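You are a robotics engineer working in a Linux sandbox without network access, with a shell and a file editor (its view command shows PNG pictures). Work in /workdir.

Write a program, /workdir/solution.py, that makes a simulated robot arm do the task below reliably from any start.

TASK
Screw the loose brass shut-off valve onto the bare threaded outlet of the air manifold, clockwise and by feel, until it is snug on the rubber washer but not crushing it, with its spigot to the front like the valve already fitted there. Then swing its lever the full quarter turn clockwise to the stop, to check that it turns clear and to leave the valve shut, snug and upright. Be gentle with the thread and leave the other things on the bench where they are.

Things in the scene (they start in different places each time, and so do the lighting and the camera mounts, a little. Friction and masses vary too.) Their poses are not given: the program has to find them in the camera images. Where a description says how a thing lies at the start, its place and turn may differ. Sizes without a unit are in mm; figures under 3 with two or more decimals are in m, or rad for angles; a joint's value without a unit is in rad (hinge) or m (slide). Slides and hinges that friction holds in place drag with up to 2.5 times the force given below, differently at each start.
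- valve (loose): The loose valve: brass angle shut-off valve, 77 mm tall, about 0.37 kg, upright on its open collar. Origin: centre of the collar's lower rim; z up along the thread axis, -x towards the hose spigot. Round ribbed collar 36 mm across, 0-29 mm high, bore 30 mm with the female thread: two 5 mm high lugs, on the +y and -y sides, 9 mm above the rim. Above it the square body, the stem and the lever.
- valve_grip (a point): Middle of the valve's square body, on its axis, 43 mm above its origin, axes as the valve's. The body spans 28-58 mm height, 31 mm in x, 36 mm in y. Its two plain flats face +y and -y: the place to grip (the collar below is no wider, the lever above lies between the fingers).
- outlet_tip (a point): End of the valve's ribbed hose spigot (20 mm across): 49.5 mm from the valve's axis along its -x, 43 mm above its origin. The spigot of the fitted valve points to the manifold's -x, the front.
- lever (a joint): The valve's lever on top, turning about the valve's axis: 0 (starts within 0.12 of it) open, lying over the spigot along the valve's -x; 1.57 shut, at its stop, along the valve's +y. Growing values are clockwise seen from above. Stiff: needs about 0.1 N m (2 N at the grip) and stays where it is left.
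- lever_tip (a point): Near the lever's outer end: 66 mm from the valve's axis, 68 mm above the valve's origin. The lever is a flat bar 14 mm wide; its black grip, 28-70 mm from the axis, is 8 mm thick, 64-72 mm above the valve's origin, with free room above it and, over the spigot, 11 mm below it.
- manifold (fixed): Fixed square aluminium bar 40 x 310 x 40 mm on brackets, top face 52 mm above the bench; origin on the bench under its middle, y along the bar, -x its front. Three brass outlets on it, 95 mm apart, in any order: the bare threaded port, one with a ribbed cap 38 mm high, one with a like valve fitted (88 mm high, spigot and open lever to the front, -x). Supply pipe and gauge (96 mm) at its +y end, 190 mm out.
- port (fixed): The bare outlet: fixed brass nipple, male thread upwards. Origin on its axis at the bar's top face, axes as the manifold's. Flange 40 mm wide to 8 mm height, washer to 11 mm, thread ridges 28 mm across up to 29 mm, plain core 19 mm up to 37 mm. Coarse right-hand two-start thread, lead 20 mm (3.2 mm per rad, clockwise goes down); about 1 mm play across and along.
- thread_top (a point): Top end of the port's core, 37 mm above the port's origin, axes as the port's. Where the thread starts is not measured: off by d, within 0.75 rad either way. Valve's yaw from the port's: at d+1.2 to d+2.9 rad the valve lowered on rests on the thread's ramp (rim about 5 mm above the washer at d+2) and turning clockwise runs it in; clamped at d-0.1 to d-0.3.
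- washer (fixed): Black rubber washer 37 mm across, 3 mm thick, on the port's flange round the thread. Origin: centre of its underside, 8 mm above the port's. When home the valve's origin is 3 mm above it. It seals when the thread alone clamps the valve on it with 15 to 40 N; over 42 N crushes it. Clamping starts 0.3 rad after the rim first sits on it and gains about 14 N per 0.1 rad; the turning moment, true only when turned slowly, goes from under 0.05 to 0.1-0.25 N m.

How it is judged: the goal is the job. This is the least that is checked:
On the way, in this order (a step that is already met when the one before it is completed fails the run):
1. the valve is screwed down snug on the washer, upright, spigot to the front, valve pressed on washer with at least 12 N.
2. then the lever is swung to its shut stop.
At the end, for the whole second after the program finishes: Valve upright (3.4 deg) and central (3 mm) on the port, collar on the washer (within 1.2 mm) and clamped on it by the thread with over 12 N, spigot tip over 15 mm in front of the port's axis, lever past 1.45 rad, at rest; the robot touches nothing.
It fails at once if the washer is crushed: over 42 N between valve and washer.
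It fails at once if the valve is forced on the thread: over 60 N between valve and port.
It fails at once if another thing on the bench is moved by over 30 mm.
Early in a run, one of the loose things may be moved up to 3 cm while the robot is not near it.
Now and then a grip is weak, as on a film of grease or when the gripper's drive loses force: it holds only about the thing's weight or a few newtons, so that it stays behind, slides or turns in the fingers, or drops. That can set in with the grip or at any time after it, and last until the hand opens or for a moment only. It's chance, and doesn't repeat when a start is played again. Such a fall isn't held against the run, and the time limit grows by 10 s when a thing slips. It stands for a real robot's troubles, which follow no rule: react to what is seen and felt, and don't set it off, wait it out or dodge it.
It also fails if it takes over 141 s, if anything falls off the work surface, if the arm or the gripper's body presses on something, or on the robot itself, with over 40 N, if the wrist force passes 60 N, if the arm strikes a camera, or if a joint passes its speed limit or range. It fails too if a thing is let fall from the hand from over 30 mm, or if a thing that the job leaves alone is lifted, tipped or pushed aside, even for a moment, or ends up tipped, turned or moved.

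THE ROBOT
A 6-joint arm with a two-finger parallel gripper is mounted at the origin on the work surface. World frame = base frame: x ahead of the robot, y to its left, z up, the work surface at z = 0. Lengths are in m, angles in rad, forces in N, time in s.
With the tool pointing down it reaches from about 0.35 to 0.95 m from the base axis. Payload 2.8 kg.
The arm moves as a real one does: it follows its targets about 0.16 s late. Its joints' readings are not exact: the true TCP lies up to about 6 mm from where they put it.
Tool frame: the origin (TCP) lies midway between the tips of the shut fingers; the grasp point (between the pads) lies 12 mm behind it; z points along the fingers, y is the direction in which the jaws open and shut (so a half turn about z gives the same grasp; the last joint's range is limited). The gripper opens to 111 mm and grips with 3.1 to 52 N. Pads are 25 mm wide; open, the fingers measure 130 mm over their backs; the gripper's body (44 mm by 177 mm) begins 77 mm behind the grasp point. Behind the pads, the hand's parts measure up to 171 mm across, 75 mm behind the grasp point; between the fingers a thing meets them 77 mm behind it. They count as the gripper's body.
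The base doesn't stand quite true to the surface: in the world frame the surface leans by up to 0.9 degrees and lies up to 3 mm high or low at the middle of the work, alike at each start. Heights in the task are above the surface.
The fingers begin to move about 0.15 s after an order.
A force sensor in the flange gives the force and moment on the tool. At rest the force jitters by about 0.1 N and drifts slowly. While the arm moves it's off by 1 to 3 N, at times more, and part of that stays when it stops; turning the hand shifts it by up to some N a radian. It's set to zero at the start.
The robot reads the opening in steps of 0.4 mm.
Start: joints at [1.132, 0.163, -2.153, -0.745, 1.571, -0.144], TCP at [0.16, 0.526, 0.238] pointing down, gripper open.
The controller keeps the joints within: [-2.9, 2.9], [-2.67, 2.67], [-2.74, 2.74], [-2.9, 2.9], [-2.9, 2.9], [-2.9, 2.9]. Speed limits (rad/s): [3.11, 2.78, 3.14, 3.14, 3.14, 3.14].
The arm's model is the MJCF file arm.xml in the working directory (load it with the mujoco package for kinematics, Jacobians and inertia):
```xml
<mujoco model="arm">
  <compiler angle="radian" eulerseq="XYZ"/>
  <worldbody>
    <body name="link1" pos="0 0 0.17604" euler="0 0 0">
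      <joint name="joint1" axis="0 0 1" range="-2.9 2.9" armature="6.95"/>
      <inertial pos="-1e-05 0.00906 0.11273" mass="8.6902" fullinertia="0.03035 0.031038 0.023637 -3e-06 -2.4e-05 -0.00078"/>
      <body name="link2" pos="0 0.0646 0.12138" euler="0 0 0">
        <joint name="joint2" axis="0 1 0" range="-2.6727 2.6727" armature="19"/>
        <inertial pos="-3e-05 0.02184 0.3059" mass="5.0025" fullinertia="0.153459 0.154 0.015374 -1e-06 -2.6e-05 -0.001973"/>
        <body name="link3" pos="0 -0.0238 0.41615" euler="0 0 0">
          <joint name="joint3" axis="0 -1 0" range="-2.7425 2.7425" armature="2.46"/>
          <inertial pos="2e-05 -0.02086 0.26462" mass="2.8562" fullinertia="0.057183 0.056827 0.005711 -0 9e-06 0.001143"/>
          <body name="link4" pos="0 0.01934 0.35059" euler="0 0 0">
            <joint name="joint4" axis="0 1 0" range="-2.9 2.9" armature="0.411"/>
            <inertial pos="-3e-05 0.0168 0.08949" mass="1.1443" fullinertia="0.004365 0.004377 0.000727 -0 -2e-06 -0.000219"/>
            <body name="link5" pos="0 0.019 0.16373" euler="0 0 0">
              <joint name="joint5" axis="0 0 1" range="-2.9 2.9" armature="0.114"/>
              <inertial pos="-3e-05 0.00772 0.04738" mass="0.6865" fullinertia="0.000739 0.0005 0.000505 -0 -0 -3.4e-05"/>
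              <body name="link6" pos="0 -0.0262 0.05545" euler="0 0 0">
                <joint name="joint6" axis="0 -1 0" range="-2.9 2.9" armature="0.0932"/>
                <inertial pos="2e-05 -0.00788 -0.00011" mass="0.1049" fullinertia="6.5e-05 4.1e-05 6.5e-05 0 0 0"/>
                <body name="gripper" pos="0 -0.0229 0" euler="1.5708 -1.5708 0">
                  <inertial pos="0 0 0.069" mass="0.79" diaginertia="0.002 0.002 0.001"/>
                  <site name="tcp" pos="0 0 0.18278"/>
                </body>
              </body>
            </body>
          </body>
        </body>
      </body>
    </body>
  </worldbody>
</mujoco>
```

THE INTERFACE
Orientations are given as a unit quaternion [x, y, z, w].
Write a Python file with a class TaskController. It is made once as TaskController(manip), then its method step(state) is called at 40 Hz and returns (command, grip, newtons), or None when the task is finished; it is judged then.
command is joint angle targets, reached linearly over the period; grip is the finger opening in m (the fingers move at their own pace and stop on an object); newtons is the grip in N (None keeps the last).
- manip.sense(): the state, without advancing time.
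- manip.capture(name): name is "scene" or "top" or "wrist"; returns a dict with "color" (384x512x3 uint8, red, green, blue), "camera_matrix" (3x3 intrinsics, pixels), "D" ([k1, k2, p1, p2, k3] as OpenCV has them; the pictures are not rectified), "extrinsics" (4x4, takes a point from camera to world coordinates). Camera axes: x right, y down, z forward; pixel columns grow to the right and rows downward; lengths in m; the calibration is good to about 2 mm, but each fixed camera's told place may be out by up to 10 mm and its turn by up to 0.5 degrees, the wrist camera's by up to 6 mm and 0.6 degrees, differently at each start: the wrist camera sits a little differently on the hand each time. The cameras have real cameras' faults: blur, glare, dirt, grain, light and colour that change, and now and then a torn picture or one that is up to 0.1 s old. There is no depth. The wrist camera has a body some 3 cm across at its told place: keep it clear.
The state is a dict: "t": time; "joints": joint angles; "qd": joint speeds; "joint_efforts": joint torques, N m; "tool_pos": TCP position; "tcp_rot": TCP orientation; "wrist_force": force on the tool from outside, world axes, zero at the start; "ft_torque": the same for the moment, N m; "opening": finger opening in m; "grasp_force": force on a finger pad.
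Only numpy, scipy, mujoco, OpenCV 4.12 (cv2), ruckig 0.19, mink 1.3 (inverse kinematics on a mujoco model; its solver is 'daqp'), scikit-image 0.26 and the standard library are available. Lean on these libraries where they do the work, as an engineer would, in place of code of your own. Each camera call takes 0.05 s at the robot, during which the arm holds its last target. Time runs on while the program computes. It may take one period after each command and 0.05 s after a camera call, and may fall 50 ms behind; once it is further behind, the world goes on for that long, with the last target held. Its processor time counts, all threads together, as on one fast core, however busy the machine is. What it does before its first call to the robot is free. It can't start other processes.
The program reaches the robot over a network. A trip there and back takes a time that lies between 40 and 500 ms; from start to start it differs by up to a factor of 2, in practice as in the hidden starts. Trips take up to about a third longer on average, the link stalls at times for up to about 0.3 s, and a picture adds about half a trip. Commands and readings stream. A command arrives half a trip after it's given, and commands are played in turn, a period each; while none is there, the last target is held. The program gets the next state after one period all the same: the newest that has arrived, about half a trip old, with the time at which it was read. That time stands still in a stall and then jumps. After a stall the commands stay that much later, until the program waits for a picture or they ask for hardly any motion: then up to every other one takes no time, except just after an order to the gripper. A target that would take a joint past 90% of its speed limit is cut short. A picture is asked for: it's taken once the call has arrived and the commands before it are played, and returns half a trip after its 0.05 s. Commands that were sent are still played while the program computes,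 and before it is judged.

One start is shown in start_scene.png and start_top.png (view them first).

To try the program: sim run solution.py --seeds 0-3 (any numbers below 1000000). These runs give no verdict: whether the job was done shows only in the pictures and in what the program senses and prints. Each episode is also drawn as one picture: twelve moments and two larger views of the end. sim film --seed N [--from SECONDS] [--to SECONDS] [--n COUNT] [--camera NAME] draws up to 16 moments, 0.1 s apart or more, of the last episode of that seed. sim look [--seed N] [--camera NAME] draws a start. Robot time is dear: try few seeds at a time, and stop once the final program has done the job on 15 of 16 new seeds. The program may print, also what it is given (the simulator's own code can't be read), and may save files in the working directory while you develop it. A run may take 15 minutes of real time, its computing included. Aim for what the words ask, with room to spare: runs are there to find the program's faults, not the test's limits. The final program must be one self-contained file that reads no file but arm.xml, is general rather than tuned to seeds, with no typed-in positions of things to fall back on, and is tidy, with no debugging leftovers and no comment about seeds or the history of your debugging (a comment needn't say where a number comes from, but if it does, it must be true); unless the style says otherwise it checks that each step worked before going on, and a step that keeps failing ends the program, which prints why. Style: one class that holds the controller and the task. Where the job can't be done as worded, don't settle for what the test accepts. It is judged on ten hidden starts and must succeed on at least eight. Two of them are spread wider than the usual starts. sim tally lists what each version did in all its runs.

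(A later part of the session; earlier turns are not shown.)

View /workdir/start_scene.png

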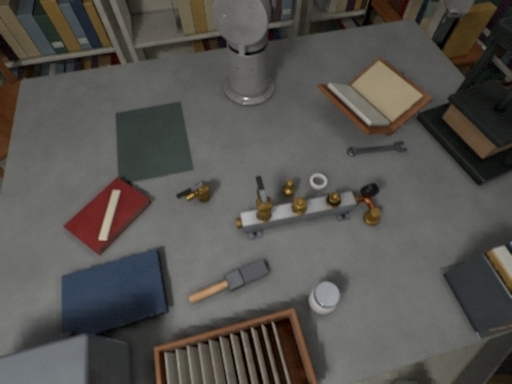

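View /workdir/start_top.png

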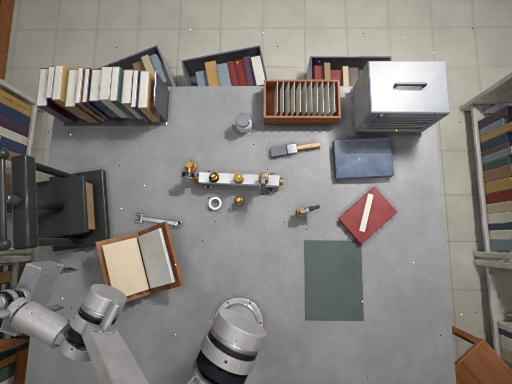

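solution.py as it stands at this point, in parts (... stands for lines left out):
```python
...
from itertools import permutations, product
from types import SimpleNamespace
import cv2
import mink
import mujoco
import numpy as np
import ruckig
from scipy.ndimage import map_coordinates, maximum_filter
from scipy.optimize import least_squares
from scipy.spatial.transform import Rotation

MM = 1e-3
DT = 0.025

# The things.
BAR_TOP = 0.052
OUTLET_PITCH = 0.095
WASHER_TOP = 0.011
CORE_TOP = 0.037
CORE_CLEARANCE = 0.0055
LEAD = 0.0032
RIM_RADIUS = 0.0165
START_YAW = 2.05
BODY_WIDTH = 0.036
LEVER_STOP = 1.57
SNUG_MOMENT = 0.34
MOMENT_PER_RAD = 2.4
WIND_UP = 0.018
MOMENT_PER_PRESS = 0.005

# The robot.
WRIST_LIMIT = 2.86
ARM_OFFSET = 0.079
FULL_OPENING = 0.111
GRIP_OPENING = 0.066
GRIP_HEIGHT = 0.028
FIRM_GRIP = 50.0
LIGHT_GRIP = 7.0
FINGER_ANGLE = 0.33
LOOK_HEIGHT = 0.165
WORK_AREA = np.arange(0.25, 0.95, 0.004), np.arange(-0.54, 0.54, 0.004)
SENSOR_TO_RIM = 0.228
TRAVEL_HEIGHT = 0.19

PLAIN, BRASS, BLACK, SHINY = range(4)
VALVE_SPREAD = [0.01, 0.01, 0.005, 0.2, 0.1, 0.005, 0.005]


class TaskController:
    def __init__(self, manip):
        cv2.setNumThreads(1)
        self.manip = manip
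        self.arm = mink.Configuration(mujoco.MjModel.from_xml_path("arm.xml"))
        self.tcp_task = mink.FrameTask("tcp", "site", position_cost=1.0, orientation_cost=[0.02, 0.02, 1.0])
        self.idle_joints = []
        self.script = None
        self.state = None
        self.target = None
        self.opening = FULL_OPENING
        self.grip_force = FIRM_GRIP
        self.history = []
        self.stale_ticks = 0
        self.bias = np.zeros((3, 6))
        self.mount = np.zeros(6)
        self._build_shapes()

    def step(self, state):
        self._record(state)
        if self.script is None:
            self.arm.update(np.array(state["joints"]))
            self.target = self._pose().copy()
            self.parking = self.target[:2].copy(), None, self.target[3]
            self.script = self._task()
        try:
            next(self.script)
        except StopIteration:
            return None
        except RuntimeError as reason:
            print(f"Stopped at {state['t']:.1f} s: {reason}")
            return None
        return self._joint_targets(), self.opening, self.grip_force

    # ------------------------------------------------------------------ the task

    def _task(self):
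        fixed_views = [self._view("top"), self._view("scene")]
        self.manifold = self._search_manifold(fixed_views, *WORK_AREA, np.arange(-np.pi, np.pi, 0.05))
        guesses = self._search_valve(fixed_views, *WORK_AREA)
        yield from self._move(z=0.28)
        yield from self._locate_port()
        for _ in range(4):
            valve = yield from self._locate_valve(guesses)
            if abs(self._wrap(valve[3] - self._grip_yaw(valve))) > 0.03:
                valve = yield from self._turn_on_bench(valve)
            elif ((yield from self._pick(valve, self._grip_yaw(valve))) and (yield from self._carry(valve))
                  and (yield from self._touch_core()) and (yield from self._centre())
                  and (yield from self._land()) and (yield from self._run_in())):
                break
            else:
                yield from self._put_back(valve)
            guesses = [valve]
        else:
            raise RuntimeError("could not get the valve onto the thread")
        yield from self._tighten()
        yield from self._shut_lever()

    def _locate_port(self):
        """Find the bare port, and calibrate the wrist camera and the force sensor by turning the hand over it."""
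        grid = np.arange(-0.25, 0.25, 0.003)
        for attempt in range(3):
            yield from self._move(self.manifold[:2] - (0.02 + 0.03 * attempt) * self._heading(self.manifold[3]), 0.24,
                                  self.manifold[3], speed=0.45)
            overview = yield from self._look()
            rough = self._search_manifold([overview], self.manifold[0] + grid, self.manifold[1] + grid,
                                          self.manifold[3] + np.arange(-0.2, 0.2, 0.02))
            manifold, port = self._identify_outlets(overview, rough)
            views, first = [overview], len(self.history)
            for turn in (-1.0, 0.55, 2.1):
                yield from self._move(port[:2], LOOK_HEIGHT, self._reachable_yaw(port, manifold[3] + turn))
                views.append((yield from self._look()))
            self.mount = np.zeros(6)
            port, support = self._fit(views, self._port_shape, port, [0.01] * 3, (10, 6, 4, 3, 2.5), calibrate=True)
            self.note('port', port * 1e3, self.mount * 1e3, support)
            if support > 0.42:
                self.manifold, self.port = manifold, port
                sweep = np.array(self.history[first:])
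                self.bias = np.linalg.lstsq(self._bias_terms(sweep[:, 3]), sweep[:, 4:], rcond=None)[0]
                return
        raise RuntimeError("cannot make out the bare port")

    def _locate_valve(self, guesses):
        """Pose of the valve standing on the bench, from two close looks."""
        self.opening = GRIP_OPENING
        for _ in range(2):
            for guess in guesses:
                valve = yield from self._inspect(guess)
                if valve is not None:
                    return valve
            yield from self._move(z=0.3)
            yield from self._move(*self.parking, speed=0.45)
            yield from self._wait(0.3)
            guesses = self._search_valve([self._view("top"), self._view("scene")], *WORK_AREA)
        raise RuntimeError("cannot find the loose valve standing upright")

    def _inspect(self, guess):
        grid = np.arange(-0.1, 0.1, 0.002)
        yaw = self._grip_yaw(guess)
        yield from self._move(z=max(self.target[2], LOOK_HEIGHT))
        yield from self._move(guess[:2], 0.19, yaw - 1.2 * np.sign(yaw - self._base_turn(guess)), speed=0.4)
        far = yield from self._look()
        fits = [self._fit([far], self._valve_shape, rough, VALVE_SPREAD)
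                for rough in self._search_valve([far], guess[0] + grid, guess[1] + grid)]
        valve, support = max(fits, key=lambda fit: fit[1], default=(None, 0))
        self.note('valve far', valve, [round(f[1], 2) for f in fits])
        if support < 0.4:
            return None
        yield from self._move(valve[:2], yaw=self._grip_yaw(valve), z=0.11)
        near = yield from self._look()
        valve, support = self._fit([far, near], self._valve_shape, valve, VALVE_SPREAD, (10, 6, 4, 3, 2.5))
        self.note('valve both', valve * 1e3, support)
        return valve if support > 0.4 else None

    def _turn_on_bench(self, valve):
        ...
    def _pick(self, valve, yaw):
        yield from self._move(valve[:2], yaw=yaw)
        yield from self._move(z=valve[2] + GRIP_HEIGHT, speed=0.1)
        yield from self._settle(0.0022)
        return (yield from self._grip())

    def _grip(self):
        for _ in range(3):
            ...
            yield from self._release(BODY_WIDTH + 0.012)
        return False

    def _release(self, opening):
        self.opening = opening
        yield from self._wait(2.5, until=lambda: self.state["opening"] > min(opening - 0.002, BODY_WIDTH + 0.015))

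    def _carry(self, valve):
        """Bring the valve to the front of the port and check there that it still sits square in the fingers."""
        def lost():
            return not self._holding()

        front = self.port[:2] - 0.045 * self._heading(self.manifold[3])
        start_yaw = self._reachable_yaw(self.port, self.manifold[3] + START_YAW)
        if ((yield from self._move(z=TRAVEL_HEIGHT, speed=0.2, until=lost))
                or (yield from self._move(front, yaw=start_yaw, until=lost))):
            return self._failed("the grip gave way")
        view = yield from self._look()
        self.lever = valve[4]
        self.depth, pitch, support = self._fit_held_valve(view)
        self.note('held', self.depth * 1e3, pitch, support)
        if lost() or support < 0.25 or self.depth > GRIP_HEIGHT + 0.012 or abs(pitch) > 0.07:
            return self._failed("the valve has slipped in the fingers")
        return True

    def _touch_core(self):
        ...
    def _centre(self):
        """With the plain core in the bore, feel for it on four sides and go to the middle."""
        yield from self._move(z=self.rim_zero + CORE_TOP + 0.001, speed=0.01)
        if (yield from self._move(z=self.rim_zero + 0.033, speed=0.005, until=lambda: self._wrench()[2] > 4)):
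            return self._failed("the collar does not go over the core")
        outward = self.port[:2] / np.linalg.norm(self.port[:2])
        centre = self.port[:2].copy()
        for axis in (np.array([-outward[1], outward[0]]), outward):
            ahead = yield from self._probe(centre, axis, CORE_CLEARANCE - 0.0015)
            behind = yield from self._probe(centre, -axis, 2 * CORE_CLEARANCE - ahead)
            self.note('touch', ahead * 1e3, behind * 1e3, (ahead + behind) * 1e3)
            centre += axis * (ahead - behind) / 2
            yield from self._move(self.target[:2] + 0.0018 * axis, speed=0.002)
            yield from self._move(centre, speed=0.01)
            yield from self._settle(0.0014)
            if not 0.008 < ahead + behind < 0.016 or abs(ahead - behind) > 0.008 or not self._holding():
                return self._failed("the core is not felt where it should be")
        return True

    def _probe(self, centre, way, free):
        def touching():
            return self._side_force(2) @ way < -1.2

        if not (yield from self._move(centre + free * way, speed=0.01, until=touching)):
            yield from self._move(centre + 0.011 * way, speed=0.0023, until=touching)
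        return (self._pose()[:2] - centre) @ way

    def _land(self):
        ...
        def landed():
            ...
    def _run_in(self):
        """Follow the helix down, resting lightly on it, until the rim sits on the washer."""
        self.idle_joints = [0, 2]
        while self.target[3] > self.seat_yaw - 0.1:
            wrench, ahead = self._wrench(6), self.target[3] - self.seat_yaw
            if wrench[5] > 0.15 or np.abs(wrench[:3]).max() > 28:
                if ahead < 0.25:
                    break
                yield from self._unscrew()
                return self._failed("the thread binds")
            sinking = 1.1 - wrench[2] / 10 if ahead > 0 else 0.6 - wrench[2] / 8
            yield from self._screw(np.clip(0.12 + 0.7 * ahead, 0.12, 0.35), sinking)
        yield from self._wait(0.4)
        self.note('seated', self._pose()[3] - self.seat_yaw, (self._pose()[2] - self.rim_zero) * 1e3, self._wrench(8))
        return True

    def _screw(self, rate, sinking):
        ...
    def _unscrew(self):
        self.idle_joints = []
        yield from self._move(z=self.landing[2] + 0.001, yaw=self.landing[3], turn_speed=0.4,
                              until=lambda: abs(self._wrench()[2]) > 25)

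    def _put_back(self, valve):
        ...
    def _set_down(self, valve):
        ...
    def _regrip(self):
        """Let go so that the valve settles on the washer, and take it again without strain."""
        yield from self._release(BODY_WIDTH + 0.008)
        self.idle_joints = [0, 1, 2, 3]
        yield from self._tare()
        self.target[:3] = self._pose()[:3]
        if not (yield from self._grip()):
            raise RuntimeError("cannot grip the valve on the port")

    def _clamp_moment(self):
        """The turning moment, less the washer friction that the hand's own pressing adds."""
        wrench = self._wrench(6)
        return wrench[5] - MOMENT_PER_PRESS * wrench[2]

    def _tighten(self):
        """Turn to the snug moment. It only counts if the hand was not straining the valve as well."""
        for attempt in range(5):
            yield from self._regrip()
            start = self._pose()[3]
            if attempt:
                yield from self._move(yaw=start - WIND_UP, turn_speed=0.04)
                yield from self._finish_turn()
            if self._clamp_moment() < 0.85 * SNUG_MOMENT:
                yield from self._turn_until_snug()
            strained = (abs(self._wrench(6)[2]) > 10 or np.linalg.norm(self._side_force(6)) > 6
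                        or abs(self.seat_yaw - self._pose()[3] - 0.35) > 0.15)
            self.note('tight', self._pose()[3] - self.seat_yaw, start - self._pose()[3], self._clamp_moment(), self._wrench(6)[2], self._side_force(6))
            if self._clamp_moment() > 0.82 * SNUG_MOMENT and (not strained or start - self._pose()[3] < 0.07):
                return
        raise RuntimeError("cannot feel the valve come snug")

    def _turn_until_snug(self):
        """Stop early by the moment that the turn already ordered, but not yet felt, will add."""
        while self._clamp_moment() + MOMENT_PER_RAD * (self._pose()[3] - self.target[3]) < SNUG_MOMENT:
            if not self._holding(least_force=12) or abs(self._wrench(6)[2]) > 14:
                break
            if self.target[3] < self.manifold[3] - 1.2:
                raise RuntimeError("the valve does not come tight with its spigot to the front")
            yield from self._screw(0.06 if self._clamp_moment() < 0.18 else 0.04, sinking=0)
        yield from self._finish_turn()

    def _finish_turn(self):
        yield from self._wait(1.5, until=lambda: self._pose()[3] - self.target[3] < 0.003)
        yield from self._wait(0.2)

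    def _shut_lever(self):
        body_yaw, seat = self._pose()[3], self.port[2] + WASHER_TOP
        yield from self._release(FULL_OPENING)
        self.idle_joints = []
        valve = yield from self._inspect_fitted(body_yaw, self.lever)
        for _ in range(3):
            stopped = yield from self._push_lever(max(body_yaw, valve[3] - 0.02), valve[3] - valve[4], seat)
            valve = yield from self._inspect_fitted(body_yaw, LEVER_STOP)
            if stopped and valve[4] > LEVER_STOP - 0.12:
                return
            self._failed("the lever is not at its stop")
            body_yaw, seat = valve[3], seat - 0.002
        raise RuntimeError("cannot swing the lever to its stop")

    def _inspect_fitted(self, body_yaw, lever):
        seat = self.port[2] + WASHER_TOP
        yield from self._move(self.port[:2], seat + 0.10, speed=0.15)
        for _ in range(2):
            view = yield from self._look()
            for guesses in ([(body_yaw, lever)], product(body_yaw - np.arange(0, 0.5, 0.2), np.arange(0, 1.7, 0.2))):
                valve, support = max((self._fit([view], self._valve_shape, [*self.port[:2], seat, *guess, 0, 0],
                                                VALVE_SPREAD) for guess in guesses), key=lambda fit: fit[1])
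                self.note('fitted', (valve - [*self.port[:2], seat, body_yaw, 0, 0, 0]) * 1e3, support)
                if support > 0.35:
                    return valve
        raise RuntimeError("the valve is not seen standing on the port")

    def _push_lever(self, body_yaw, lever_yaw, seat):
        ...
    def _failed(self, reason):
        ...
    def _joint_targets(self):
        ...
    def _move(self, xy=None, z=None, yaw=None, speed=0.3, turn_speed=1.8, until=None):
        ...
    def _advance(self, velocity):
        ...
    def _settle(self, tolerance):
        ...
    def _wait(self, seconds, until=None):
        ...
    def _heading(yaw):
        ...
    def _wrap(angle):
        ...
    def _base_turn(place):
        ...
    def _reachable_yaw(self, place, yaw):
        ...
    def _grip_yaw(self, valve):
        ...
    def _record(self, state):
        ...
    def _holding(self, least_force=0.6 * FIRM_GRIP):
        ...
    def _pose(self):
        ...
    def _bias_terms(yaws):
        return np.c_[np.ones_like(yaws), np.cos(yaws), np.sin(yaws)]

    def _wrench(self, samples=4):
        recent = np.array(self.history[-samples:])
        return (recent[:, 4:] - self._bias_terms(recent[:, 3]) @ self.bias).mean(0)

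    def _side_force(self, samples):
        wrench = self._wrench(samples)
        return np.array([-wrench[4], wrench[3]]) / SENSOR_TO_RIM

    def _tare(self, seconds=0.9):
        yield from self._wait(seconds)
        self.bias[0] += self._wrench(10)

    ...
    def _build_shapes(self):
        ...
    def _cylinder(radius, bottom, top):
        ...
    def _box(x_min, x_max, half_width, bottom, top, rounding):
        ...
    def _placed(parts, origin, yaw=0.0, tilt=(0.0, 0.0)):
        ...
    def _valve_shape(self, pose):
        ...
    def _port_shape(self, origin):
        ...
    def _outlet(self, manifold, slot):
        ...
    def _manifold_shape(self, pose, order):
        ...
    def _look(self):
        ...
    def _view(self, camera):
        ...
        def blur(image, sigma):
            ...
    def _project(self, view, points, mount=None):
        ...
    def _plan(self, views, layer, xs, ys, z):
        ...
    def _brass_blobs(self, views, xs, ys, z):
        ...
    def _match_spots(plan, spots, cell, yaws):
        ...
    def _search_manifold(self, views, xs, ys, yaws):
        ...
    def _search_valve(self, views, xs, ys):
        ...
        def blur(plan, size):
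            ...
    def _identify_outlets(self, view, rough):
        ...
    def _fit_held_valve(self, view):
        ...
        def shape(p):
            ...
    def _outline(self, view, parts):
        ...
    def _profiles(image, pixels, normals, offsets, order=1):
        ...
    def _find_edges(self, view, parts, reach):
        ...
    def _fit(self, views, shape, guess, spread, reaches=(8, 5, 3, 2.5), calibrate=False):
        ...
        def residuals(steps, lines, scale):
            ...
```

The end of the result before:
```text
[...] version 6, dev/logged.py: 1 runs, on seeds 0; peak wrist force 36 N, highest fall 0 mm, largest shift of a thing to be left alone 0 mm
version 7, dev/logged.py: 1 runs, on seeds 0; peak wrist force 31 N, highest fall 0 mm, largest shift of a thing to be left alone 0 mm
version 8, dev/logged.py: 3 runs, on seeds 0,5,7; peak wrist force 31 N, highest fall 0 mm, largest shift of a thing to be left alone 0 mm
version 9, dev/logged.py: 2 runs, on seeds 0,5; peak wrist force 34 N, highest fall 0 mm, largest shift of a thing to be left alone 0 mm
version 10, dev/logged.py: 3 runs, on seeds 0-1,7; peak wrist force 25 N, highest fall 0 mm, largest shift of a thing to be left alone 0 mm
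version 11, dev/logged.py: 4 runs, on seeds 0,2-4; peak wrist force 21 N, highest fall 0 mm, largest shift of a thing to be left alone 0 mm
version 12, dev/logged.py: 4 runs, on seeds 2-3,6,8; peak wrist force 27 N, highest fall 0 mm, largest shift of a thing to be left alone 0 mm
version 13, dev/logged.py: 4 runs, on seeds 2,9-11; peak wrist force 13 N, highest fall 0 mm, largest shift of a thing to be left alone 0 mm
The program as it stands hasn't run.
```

```bash
cd /workdir && cat dev/hy.py; python dev/hy.py 12; ls data | tail -20; ls dev
```

```text
import pickle,glob,numpy as np,cv2,sys
sys.path.insert(0,'dev');from plot import plot
fs=sorted(glob.glob('data/r_*'))[-int(sys.argv[1]):];ims=[]
for f in fs:
    d=pickle.load(open(f,'rb'));n=[n[1] for n in d['notes'] if n[1][0]=='landed']
    if not n: continue
    seat=n[-1][3]+d['manifold'][3]
    L=[l for l in d['log'] if ('_tighten' in l['tag'] or '_run_in' in l['tag']) and l['pose'][3]-seat<.2]
    if len(L)<10: continue
    g=lambda k:np.array([l[k] for l in L]);w=g('w');sm=lambda x:np.convolve(x,np.ones(5)/5,'same')
    plot(seat-g('pose')[:,3],[(f[-10:-4]+' Mz',sm(w[:,5]))],'tmp.png',900,330);a=cv2.imread('tmp.png')
    plot(g('t'),[('Mz',w[:,5]),('side,Fz',np.c_[-w[:,4]/.228,w[:,3]/.228,w[:,2]]),('past seat',seat-g('pose')[:,3])],'tmp.png',1000,110)
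    ims.append(np.hstack([a,cv2.imread('tmp.png')]))
cv2.imwrite('p.png',np.vstack(ims))
r_1799219212102.pkl
r_1799219236838.pkl
r_1799219243823.pkl
r_1799219418879.pkl
r_1799219437289.pkl
r_1799219778614.pkl
r_1799219784950.pkl
r_1799219792983.pkl
r_1799220052076.pkl
r_1799220070354.pkl
r_1799220071441.pkl
r_1799220084165.pkl
r_1799220242474.pkl
r_1799220245306.pkl
r_1799220259603.pkl
r_1799220261916.pkl
r_1799220401465.pkl
r_1799220411031.pkl
r_1799220417367.pkl
r_1799220449152.pkl
base.py
e1.py
e1_.py
e2.py
e2_.py
explore0.py
gr.py
hy.py
logged.py
mont.py
off.py
pl.py
plot.py
t0.py
t1.py
t10.py
t2.py
t3.py
t4.py
t5.py
t6.py
t7.py
t8.py
t9.py
tq.py
vis.py
wrap.py
x1.py
```

```bash
cd /workdir && python dev/hy.py 4 && cp p.png p4.png; python - <<'E'
import pickle,glob,numpy as np
for f in sorted(glob.glob('data/r_*'))[-20:]:
    d=pickle.load(open(f,'rb'))
    n=[n[1] for n in d['notes'] if n[1][0]=='landed']
    if not n: continue
    seat=n[-1][3]+d['manifold'][3]
    L=[l for l in d['log'] if '_turn_until_snug' in l['tag']]
    if len(L)<10: continue
    a=np.array([seat-l['pose'][3] for l in L]);m=np.array([l['w'][5] for l in L]);fz=np.array([l['w'][2] for l in L])
    m2=m-0.005*fz
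    i=np.argmax(m2>0.30)
    j=np.where(m2[:i]<0.12)[0]
    if i==0 or not len(j): print(f,'-');continue
    j=j[-1]
    s=np.polyfit(a[j:i],m2[j:i],1)
    print(f[-10:],'slope %.2f'%s[0],'zero at %.3f'%(-s[1]/s[0]),'end %.3f'%a[-1],'M end %.3f'%m2[-6:].mean(),'fz %.1f'%fz[-6:].mean(), 'base %.3f'%np.median(m2[(a<0.2)&(a>0.14)]) )
E
```

View /workdir/p4.png

```text
Traceback (most recent call last):
  File "<stdin>", line 6, in <module>
IndexError: tuple index out of range
```

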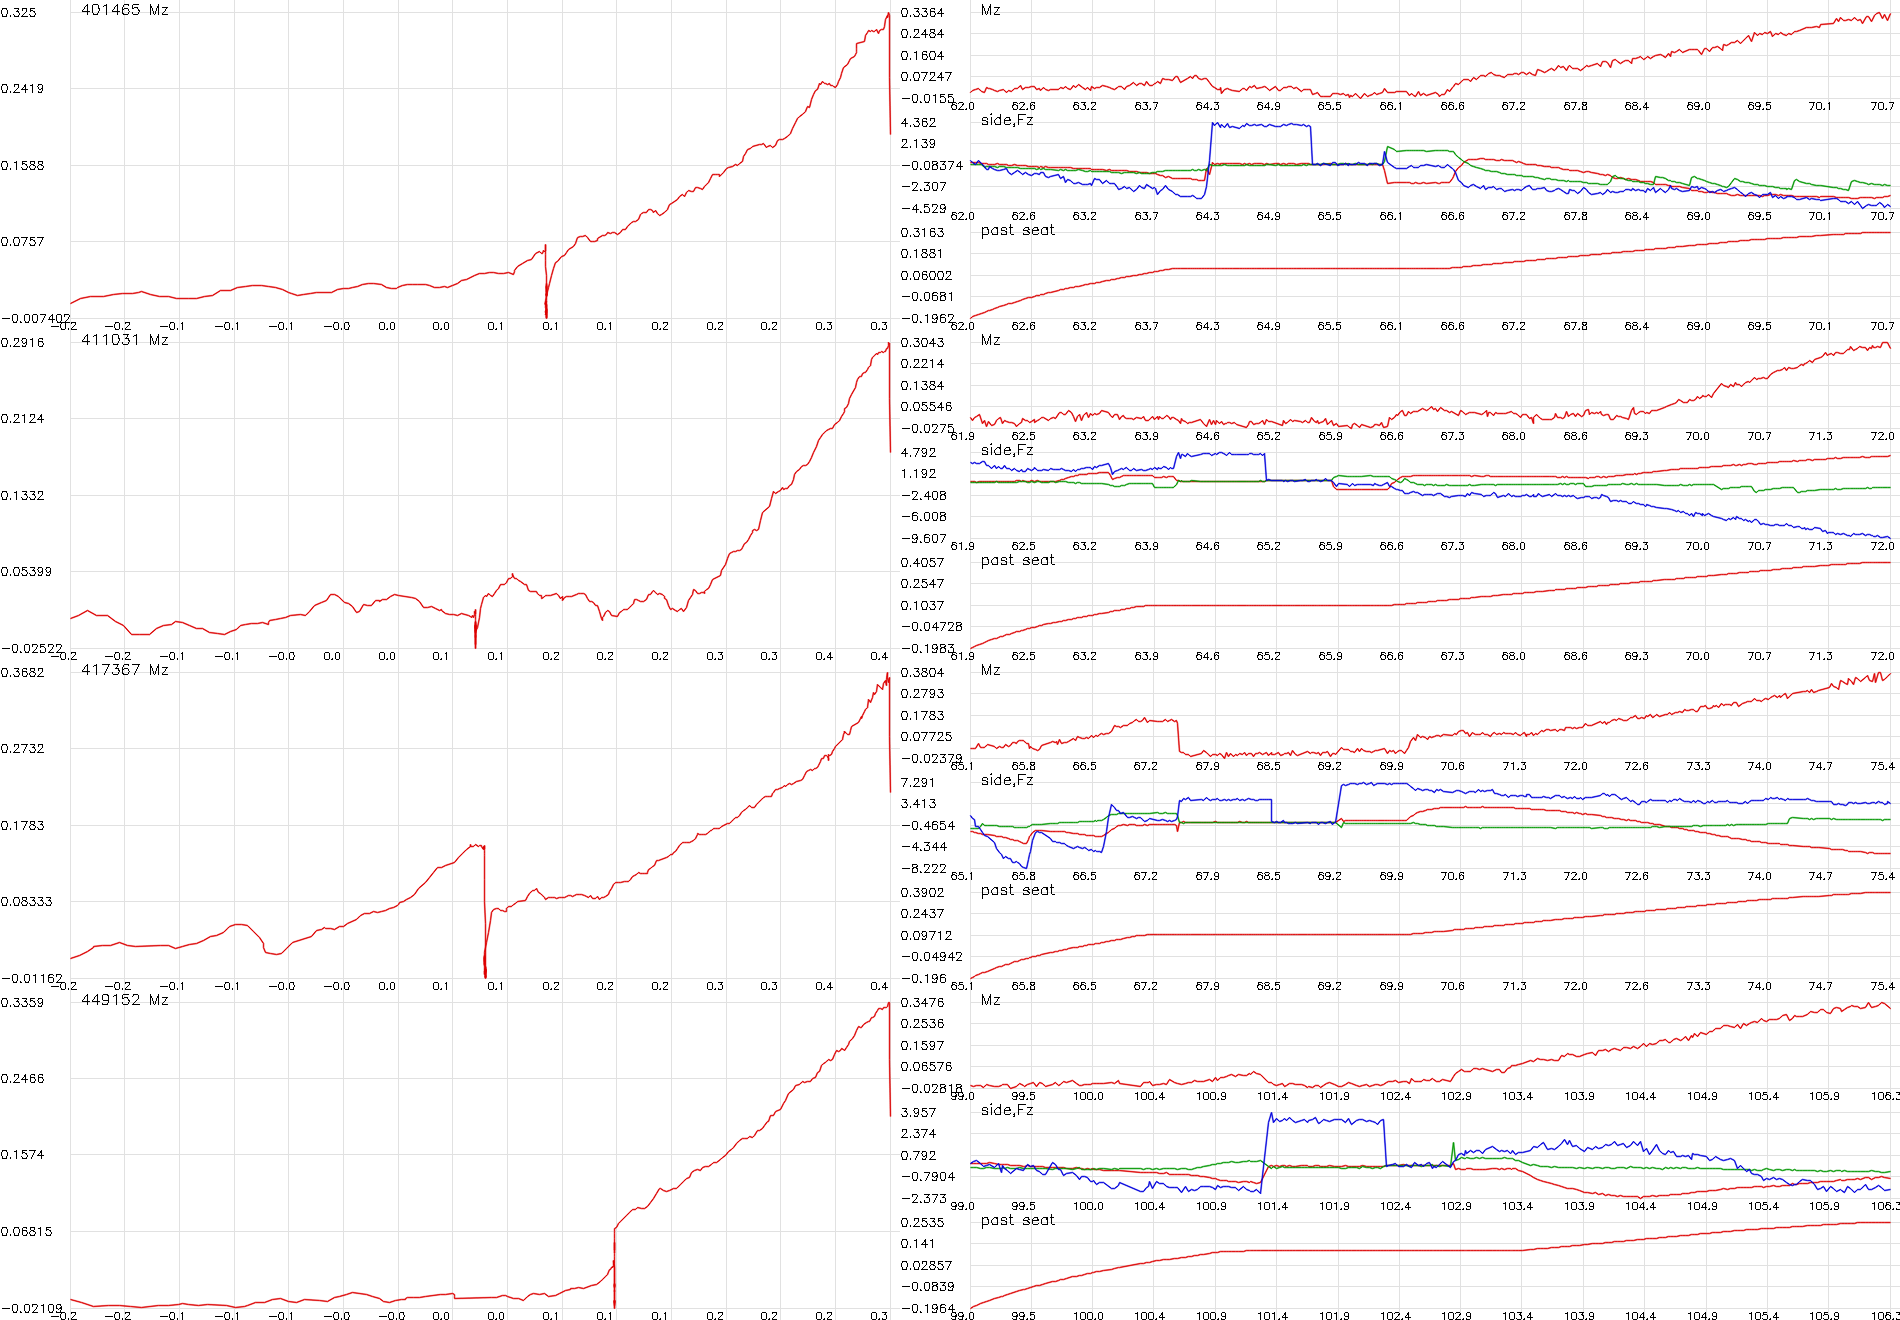

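```bash
cd /workdir && python - <<'E'
import pickle,glob,numpy as np
for f in sorted(glob.glob('data/r_*'))[-16:]:
    d=pickle.load(open(f,'rb'))
    n=[n[1] for n in d['notes'] if n[1][0]=='landed' and len(n[1])>3]
    if not n: continue
    seat=n[-1][3]+d['manifold'][3]
    L=[l for l in d['log'] if '_turn_until_snug' in l['tag'] or ('_tighten' in l['tag'] and '_regrip' not in l['tag'])]
    if len(L)<10: continue
    a=np.array([seat-l['pose'][3] for l in L]);m=np.array([l['w'][5] for l in L]);fz=np.array([l['w'][2] for l in L])
    m2=np.convolve(m-0.005*fz,np.ones(6)/6,'same')
    out=[]
    for th in (.08,.11,.15,.2,.25,.3):
        i=np.argmax(m2>0.30) if m2.max()>.3 else m2.argmax()
        j=np.where(m2[:i+1]<th)[0]
        out.append(a[j[-1]] if len(j) else np.nan)
    print(f[-10:],'start %.2f'%a[0],np.round(out,3),'end %.3f M %.2f'%(a[-1],m2[-8]),'span .11->.3: %.3f'%(out[-1]-out[1]), np.round(d['port'][:2],2))
E
```

```text
778614.pkl start 0.12 [0.127 0.175 0.208 0.237 0.262 0.285] end 0.317 M 0.39 span .11->.3: 0.110 [0.63 0.1 ]
784950.pkl start 0.12 [0.169 0.202 0.241 0.27  0.29  0.306] end 0.394 M 0.48 span .11->.3: 0.104 [0.51 0.15]
792983.pkl start 0.12 [0.125 0.132 0.156 0.185 0.205 0.232] end 0.267 M 0.36 span .11->.3: 0.101 [0.6  0.19]
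052076.pkl start 0.10 [0.166 0.197 0.218 0.24  0.255 0.278] end 0.302 M 0.35 span .11->.3: 0.080 [0.6  0.19]
070354.pkl start 0.10 [0.236 0.302 0.318 0.356 0.389 0.408] end 0.408 M 0.28 span .11->.3: 0.106 [0.71 0.  ]
071441.pkl start 0.10 [0.296 0.297 0.298 0.301 0.31  0.328] end 0.349 M 0.34 span .11->.3: 0.031 [0.61 0.1 ]
084165.pkl start 0.10 [0.318 0.318 0.324 0.328 0.347 0.371] end 0.385 M 0.33 span .11->.3: 0.052 [0.57 0.21]
242474.pkl start 0.10 [0.103 0.128 0.165 0.207 0.259 0.279] end 0.296 M 0.31 span .11->.3: 0.151 [0.61 0.1 ]
245306.pkl start 0.10 [0.112 0.149 0.188 0.221 0.24  0.269] end 0.282 M 0.32 span .11->.3: 0.120 [0.54 0.18]
259603.pkl start 0.10 [0.258 0.281 0.315 0.358 0.38  0.398] end 0.487 M 0.41 span .11->.3: 0.117 [0.62 0.11]
261916.pkl start 0.10 [0.223 0.251 0.28  0.31  0.338 0.36 ] end 0.426 M 0.43 span .11->.3: 0.109 [0.57 0.21]
401465.pkl start 0.10 [0.118 0.154 0.2   0.25  0.269 0.295] end 0.316 M 0.33 span .11->.3: 0.141 [0.65 0.1 ]
411031.pkl start 0.10 [0.282 0.298 0.317 0.345 0.369 0.384] end 0.406 M 0.33 span .11->.3: 0.085 [0.65 0.18]
417367.pkl start 0.10 [0.193 0.224 0.26  0.307 0.349 0.371] end 0.390 M 0.35 span .11->.3: 0.147 [0.57 0.21]
449152.pkl start 0.10 [0.109 0.132 0.163 0.189 0.213 0.233] end 0.254 M 0.34 span .11->.3: 0.101 [ 0.66 -0.11]
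```

```bash
cd /workdir && python - <<'E'
import pickle,glob,numpy as np
for f in sorted(glob.glob('data/r_*'))[-20:]:
    d=pickle.load(open(f,'rb'))
    n=[np.round(n[1][1:],1).tolist() for n in d['notes'] if n[1][0]=='touch']
    m=d['manifold'];p=d['port']
    base=np.arctan2(p[1],p[0])-np.arcsin(.079/np.hypot(*p[:2]))
    print(f[-10:],n,'yaw-base %.2f'%(m[3]-base),'T %.0f'%d['log'][-1]['t'],[np.round(n[1][1:],3).tolist() for n in d['notes'] if n[1][0] in('held',)],[np.round(n[1][1],1).tolist() for n in d['notes'] if n[1][0] in('landed','depth')])
E
python - <<'E'
import pickle,glob,numpy as np,itertools
for f in sorted(glob.glob('/workdir/data/r_*'))[-4:]:
    d=pickle.load(open(f,'rb'))
    print([(k,round(list(g)[0]['t'],1)) for k,g in itertools.groupby(d['log'],lambda l:l['tag'].split('/')[0])],d['log'][-1]['t'])
E
```

```text
[('', 0.0), ('_locate_port', 2.0), ('_locate_valve', 12.1), ('_pick', 17.9), ('_carry', 21.0), ('_touch_core', 24.1), ('_centre', 35.6), ('_land', 50.6), ('_run_in', 57.8), ('_tighten', 63.7), ('_shut_lever', 70.7), ('', 85.4)] 85.4083
[('', 0.0), ('_locate_port', 2.0), ('_locate_valve', 12.5), ('_pick', 18.1), ('_carry', 21.9), ('_touch_core', 25.9), ('_centre', 34.8), ('_land', 50.2), ('_run_in', 56.0), ('_tighten', 63.6), ('_shut_lever', 72.0), ('', 86.2)] 86.175
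[('', 0.0), ('_locate_port', 2.1), ('_locate_valve', 12.6), ('_pick', 19.4), ('_carry', 23.2), ('_touch_core', 28.2), ('_centre', 36.6), ('_land', 53.5), ('_run_in', 60.0), ('_tighten', 66.8), ('_shut_lever', 75.4), ('', 90.2)] 90.1583
[('', 0.0), ('_locate_port', 1.8), ('_locate_valve', 11.8), ('_pick', 17.5), ('_carry', 21.1), ('_touch_core', 24.4), ('_centre', 32.5), ('_put_back', 47.0), ('_locate_valve', 54.3), ('_pick', 59.3), ('_carry', 62.5), ('_touch_core', 65.8), ('_centre', 74.1), ('_land', 87.7), ('_run_in', 93.8), ('_tighten', 100.8), ('_shut_lever', 106.4), ('', 120.2)] 120.225
Traceback (most recent call last):
  File "<stdin>", line 4, in <module>
ValueError: setting an array element with a sequence. The requested array has an inhomogeneous shape after 1 dimensions. The detected shape was (2,) + inhomogeneous part.
```

```bash
cd /workdir && python - <<'E'
import pickle,glob,numpy as np
for f in sorted(glob.glob('data/r_*'))[-15:]:
    d=pickle.load(open(f,'rb'))
    n=[np.round(n[1][1:],1).tolist() for n in d['notes'] if n[1][0]=='touch']
    m=d['manifold'];p=d['port']
    base=np.arctan2(p[1],p[0])-np.arcsin(.079/np.hypot(*p[:2]))
    print(f[-10:],n,'yaw-base %.2f'%(m[3]-base),'T %.0f'%d['log'][-1]['t'],[np.round(n[1][1:],3).tolist() for n in d['notes'] if n[1][0] in('held',)],[np.round(n[1][1],1).tolist() for n in d['notes'] if n[1][0] in('landed','depth')])
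E
```

```text
778614.pkl [[5.7, 6.5, 12.2], [5.3, 6.7, 12.0]] yaw-base 0.03 T 103 [[29.118, -0.008, 0.506]] [25.6, 5.1]
784950.pkl [[5.7, 6.5, 12.2], [5.4, 6.8, 12.3]] yaw-base -0.27 T 105 [[27.277, -0.014, 0.49]] [25.7, 5.2]
792983.pkl [[6.3, 5.7, 12.0], [5.0, 7.1, 12.1]] yaw-base -0.40 T 95 [[31.59, -0.018, 0.537]] [28.8, 7.7]
052076.pkl [[6.4, 5.3, 11.7], [5.8, 6.2, 12.0]] yaw-base -0.40 T 81 [[31.179, -0.02, 0.546]] [28.6, 7.7]
070354.pkl [[4.9, 8.0, 12.9], [6.8, 5.9, 12.6]] yaw-base -0.08 T 93 [[25.776, -0.017, 0.559]] [25.1, 3.3]
071441.pkl [[6.7, 5.5, 12.2], [5.4, 6.8, 12.2]] yaw-base -0.00 T 107 [[29.973, 0.012, 0.501]] [26.8, 3.5]
084165.pkl [[6.0, 6.8, 12.9], [7.2, 5.6, 12.8]] yaw-base -0.42 T 96 [[30.403, -0.011, 0.487]] [25.6, 5.5]
242474.pkl [[6.8, 5.3, 12.1], [5.5, 7.1, 12.5]] yaw-base -0.00 T 100 [[29.126, 0.016, 0.491]] [26.5, 3.4]
245306.pkl [[7.2, 4.4, 11.7], [4.6, 7.5, 12.1]] yaw-base -0.07 T 84 [[30.902, 0.017, 0.544]] [27.8, 7.7]
259603.pkl [[4.3, 8.5, 12.8], [6.9, 5.8, 12.8]] yaw-base -0.11 T 95 [[32.299, -0.065, 0.433]] [29.6, 7.4]
261916.pkl [[6.0, 6.8, 12.8], [7.2, 5.6, 12.8]] yaw-base -0.42 T 94 [[30.238, -0.011, 0.494]] [25.8, 5.5]
401465.pkl [[6.6, 5.0, 11.7], [4.9, 7.1, 12.1]] yaw-base 0.08 T 85 [[36.808, -0.017, 0.47]] [25.8, 4.5]
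411031.pkl [[5.0, 7.8, 12.7], [6.1, 6.4, 12.5]] yaw-base -0.31 T 86 [[28.119, -0.028, 0.604]] [24.4, 6.5]
417367.pkl [[5.9, 6.9, 12.8], [7.2, 5.7, 12.8]] yaw-base -0.42 T 90 [[30.074, -0.008, 0.468]] [25.8, 5.5]
449152.pkl [[5.4, 10.0, 15.4], [7.4, -6.8, 0.6], [5.5, 6.4, 11.9], [5.1, 6.9, 12.0]] yaw-base 0.06 T 120 [[27.223, -0.014, 0.559], [26.463, 0.004, 0.506]] [25.3, 24.5, 5.8]
```

```bash
cd /workdir && cp solution.py dev/v13.py && python - <<'E'
import re
s=open('solution.py').read()
s=''.join(l for l in s.splitlines(True) if 'self.note(' not in l)
def rep(a,b):
    global s
    assert s.count(a)==1,(s.count(a),a)
    s=s.replace(a,b)
head=s[s.index('MM = 1e-3'):s.index('    def step(self')]
rep(head,'''MM = 1e-3
DT = 0.025

# The things.
BAR_TOP = 0.052
OUTLET_PITCH = 0.095
WASHER_TOP = 0.011        # above the port's origin
CORE_TOP = 0.037          # above the port's origin
CORE_CLEARANCE = 0.0055   # between the plain core and the collar's bore, all round
LEAD = 0.0032             # per radian
RIM_RADIUS = 0.0165       # middle of the collar's wall
START_YAW = 2.05          # from the port's yaw; here the valve lands on the ramp wherever the thread starts
BODY_WIDTH = 0.036
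LEVER_STOP = 1.57

# Tightening.
BITE_MOMENT = 0.11        # clamping has clearly begun
SNUG_MOMENT = 0.34        # reached about 0.15 to 0.2 rad after clamping begins
SNUG_TURN = 0.18          # most that is turned past the bite, which spares the washer if the thread is slippery
MOMENT_PER_RAD = 2.4      # steepest rise of the moment
MOMENT_PER_PRESS = 0.005  # friction moment per newton with which the hand presses down
WIND_UP = 0.018           # turn that the wrist and the pads take up before a snug valve follows

# The robot.
WRIST_LIMIT = 2.86
ARM_OFFSET = 0.079        # of the downward hand from the plane in which the arm swings
SENSOR_TO_RIM = 0.228
FULL_OPENING = 0.111
GRIP_OPENING = 0.066
FIRM_GRIP = 50.0
LIGHT_GRIP = 7.0
GRIP_HEIGHT = 0.028       # of the fingertips above the valve's rim
FINGER_ANGLE = 0.33       # between the jaws' axis and the lever when the side of an open finger touches it
LOOK_HEIGHT = 0.165
TRAVEL_HEIGHT = 0.19
BASE_AND_ELBOW = [0, 2]
ALL_BUT_LAST_TWO = [0, 1, 2, 3]

# Seeing. A valve's pose is (x, y, z, yaw, lever angle, tilt about x, tilt about y).
WORK_AREA = np.arange(0.25, 0.95, 0.004), np.arange(-0.54, 0.54, 0.004)
VALVE_SPREAD = [0.01, 0.01, 0.005, 0.2, 0.1, 0.005, 0.005]
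PLAIN, BRASS, BLACK, SHINY = range(4)


class TaskController:
    """The task is a generator that yields once per period, after setting the hand's target and the grip."""

    def __init__(self, manip):
        cv2.setNumThreads(1)
        self.manip = manip
        self.arm = mink.Configuration(mujoco.MjModel.from_xml_path("arm.xml"))
        self.tcp_task = mink.FrameTask("tcp", "site", position_cost=1.0, orientation_cost=[0.02, 0.02, 1.0])
        self.script = None

        self.target = None            # x, y, z and yaw of the downward hand
        self.parking = None           # the start pose, clear of the fixed cameras' view
        self.idle_joints = []
        self.opening = FULL_OPENING
        self.grip_force = FIRM_GRIP

        self.state = None
        self.history = []             # pose and wrench of each fresh state
        self.stale_ticks = 0
        self.bias = np.zeros((3, 6))  # of the force sensor: constant, cosine and sine of the yaw
        self.mount = np.zeros(6)      # correction to the wrist camera's place and turn

        self.manifold = None          # x, y, z of the bar's top, and yaw
        self.port = None              # x, y, z of the bare port's origin
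        self.lever = 0.0              # the lever's angle while still open
        self.depth = GRIP_HEIGHT      # of the held valve's rim below the fingertips
        self.rim_zero = None          # hand height at which that rim is level with the port's origin
        self.landing = None           # hand pose at which the valve came to rest on the thread
        self.seat_yaw = None          # hand yaw at which the rim reaches the washer
        self.bite_yaw = None          # hand yaw at which clamping clearly began
        self._build_shapes()

''')
rep('''            self.parking = self.target[:2].copy(), None, self.target[3]
''','''            self.parking = self.target.copy()
''')
rep('self._move(*self.parking, speed=0.45)','self._move(self.parking[:2], yaw=self.parking[3], speed=0.45)')
rep('''            elif ((yield from self._pick(valve, self._grip_yaw(valve))) and (yield from self._carry(valve))
                  and (yield from self._touch_core()) and (yield from self._centre())
                  and (yield from self._land()) and (yield from self._run_in())):
                break
''','''            elif (yield from self._put_on_thread(valve)):
                break
''')
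rep('''        yield from self._tighten()
        yield from self._shut_lever()
''','''        yield from self._tighten()
        yield from self._shut_lever()

    def _put_on_thread(self, valve):
        steps = (self._pick(valve, self._grip_yaw(valve)), self._carry(), self._touch_core(), self._centre(),
                 self._land(), self._run_in())
        for step in steps:
            if not (yield from step):
                return False
        return True
''')
rep('def _carry(self, valve):','def _carry(self):')
rep('''        self.lever = valve[4]
        self.depth, pitch''','''        self.depth, pitch''')
rep('''                if valve is not None:
                    return valve
''','''                if valve is not None:
                    self.lever = valve[4]
                    return valve
''')
rep('''    def _inspect(self, guess):
''','''    def _inspect(self, guess):
        """The valve's pose if it stands near the guess, else None. The hand ends above it."""
''')
rep('''        return (yield from self._grip())

    def _grip(self):
''','''        return (yield from self._grip()) or self._failed("no firm grip on the valve")

    def _grip(self):
        """Close on the body's flats; a grip that is weak or at the wrong width is let go and taken again."""
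''')
rep('''            centre += axis * (ahead - behind) / 2
            yield from self._move(self.target[:2] + 0.0018 * axis, speed=0.002)
            yield from self._move(centre, speed=0.01)
            yield from self._settle(0.0014)
            if not 0.008 < ahead + behind < 0.016 or abs(ahead - behind) > 0.008 or not self._holding():
                return self._failed("the core is not felt where it should be")
''','''            felt = 0.008 < ahead + behind < 0.0145 and abs(ahead - behind) < 0.008
            if felt:
                centre += axis * (ahead - behind) / 2
            yield from self._move(self.target[:2] + 0.0018 * axis, speed=0.002)
            yield from self._move(centre, speed=0.01)
            if not felt or not self._holding():
                return self._failed("the core is not felt where it should be")
            yield from self._settle(0.0014)
''')
rep('''    def _probe(self, centre, way, free):
''','''    def _probe(self, centre, way, free):
        """How far the hand gets from the centre until the bore touches the core; quickly over the free stretch."""
''')
rep('self.idle_joints = [0, 2]','self.idle_joints = BASE_AND_ELBOW')
rep('self.idle_joints = [0, 1, 2, 3]','self.idle_joints = ALL_BUT_LAST_TWO')
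rep('''        yield from self._move(z=self.landing[2] + 0.001, yaw=self.landing[3], turn_speed=0.4,
                              until=lambda: abs(self._wrench()[2]) > 25)
''','''        if (yield from self._move(z=self.landing[2] + 0.001, yaw=self.landing[3], turn_speed=0.4,
                                  until=lambda: abs(self._wrench()[2]) > 35)):
            yield from self._release(GRIP_OPENING)
            raise RuntimeError("the valve is jammed on the thread")
''')
a=s.index('    def _tighten(self):');b=s.index('    def _finish_turn')
s=s[:a]+'''    def _tighten(self):
        """Turn until snug. That only counts if the hand was not straining the valve as well, or a new grip agrees."""
        self.bite_yaw = self._pose()[3]
        for attempt in range(5):
            yield from self._regrip()
            start = self._pose()[3]
            if attempt:
                yield from self._move(yaw=start - WIND_UP, turn_speed=0.04)
                yield from self._finish_turn()
            if self._clamp_moment() < 0.85 * SNUG_MOMENT:
                yield from self._turn_until_snug()
            moment, yaw = self._clamp_moment(), self._pose()[3]
            snug = moment > 0.82 * SNUG_MOMENT or (moment > 1.5 * BITE_MOMENT and self.bite_yaw - yaw > 0.9 * SNUG_TURN)
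            strained = abs(self._wrench(6)[2]) > 10 or np.linalg.norm(self._side_force(6)) > 6
            expected = 0.2 < self.seat_yaw - yaw < 0.5
            if snug and (expected and not strained or start - yaw < 0.07):
                print(f"Snug at {self.state['t']:.1f} s: {moment:.2f} N m, {self.seat_yaw - yaw:.2f} rad past the seat "
                      f"and {self.bite_yaw - yaw:.2f} rad past the bite")
                return
            self._failed("the valve is not surely snug")
        raise RuntimeError("cannot feel the valve come snug")

    def _turn_until_snug(self):
        """Stop early by the moment that the turn already ordered, but not yet felt, will add."""
        while self._clamp_moment() + MOMENT_PER_RAD * (self._pose()[3] - self.target[3]) < SNUG_MOMENT:
            if not self._holding(least_force=12) or abs(self._wrench(6)[2]) > 14:
                break
            if self._clamp_moment() < BITE_MOMENT:
                self.bite_yaw = self._pose()[3]
            elif self.bite_yaw - self.target[3] > SNUG_TURN:
                break
            if self.target[3] < self.manifold[3] - 1.2:
                raise RuntimeError("the valve does not come tight with its spigot to the front")
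            yield from self._screw(0.06 if self._clamp_moment() < 0.18 else 0.04, sinking=0)
        yield from self._finish_turn()

'''+s[b:]
rep('''            if stopped and valve[4] > LEVER_STOP - 0.12:
                return
''','''            if stopped and valve[4] > LEVER_STOP - 0.12:
                print(f"Shut at {self.state['t']:.1f} s: lever at {valve[4]:.2f} rad, "
                      f"spigot {valve[3] - self.manifold[3]:.2f} rad from the front")
                return
''')
rep('''    def _shut_lever(self):
''','''    def _shut_lever(self):
        """The lever is shut once its stop has been felt and it is also seen to lie there."""
''')
rep('''    def _inspect_fitted(self, body_yaw, lever):
''','''    def _inspect_fitted(self, body_yaw, lever):
        """Rise clear of the valve on the port and see its pose, searching more widely if it is not as expected."""
''')
rep('''    def _side_force(self, samples):
''','''    def _side_force(self, samples):
        """Level force at the valve's rim, taken from the moment, which is the steadier reading."""
''')
open('solution.py','w').write(s)
E
awk 'length>120{print FILENAME": "FNR": "length}' solution.py; python -m pyflakes solution.py 2>/dev/null; python -c "import ast;ast.parse(open('/workdir/solution.py').read())"; grep -n note solution.py; sed -n 105,135p solution.py
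```

```text

    # ------------------------------------------------------------------ the task

    def _task(self):
        fixed_views = [self._view("top"), self._view("scene")]
        self.manifold = self._search_manifold(fixed_views, *WORK_AREA, np.arange(-np.pi, np.pi, 0.05))
        guesses = self._search_valve(fixed_views, *WORK_AREA)
        yield from self._move(z=0.28)
        yield from self._locate_port()
        for _ in range(4):
            valve = yield from self._locate_valve(guesses)
            if abs(self._wrap(valve[3] - self._grip_yaw(valve))) > 0.03:
                valve = yield from self._turn_on_bench(valve)
            elif (yield from self._put_on_thread(valve)):
                break
            else:
                yield from self._put_back(valve)
            guesses = [valve]
        else:
            raise RuntimeError("could not get the valve onto the thread")
        yield from self._tighten()
        yield from self._shut_lever()

    def _put_on_thread(self, valve):
        steps = (self._pick(valve, self._grip_yaw(valve)), self._carry(), self._touch_core(), self._centre(),
                 self._land(), self._run_in())
        for step in steps:
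            if not (yield from step):
                return False
        return True
```

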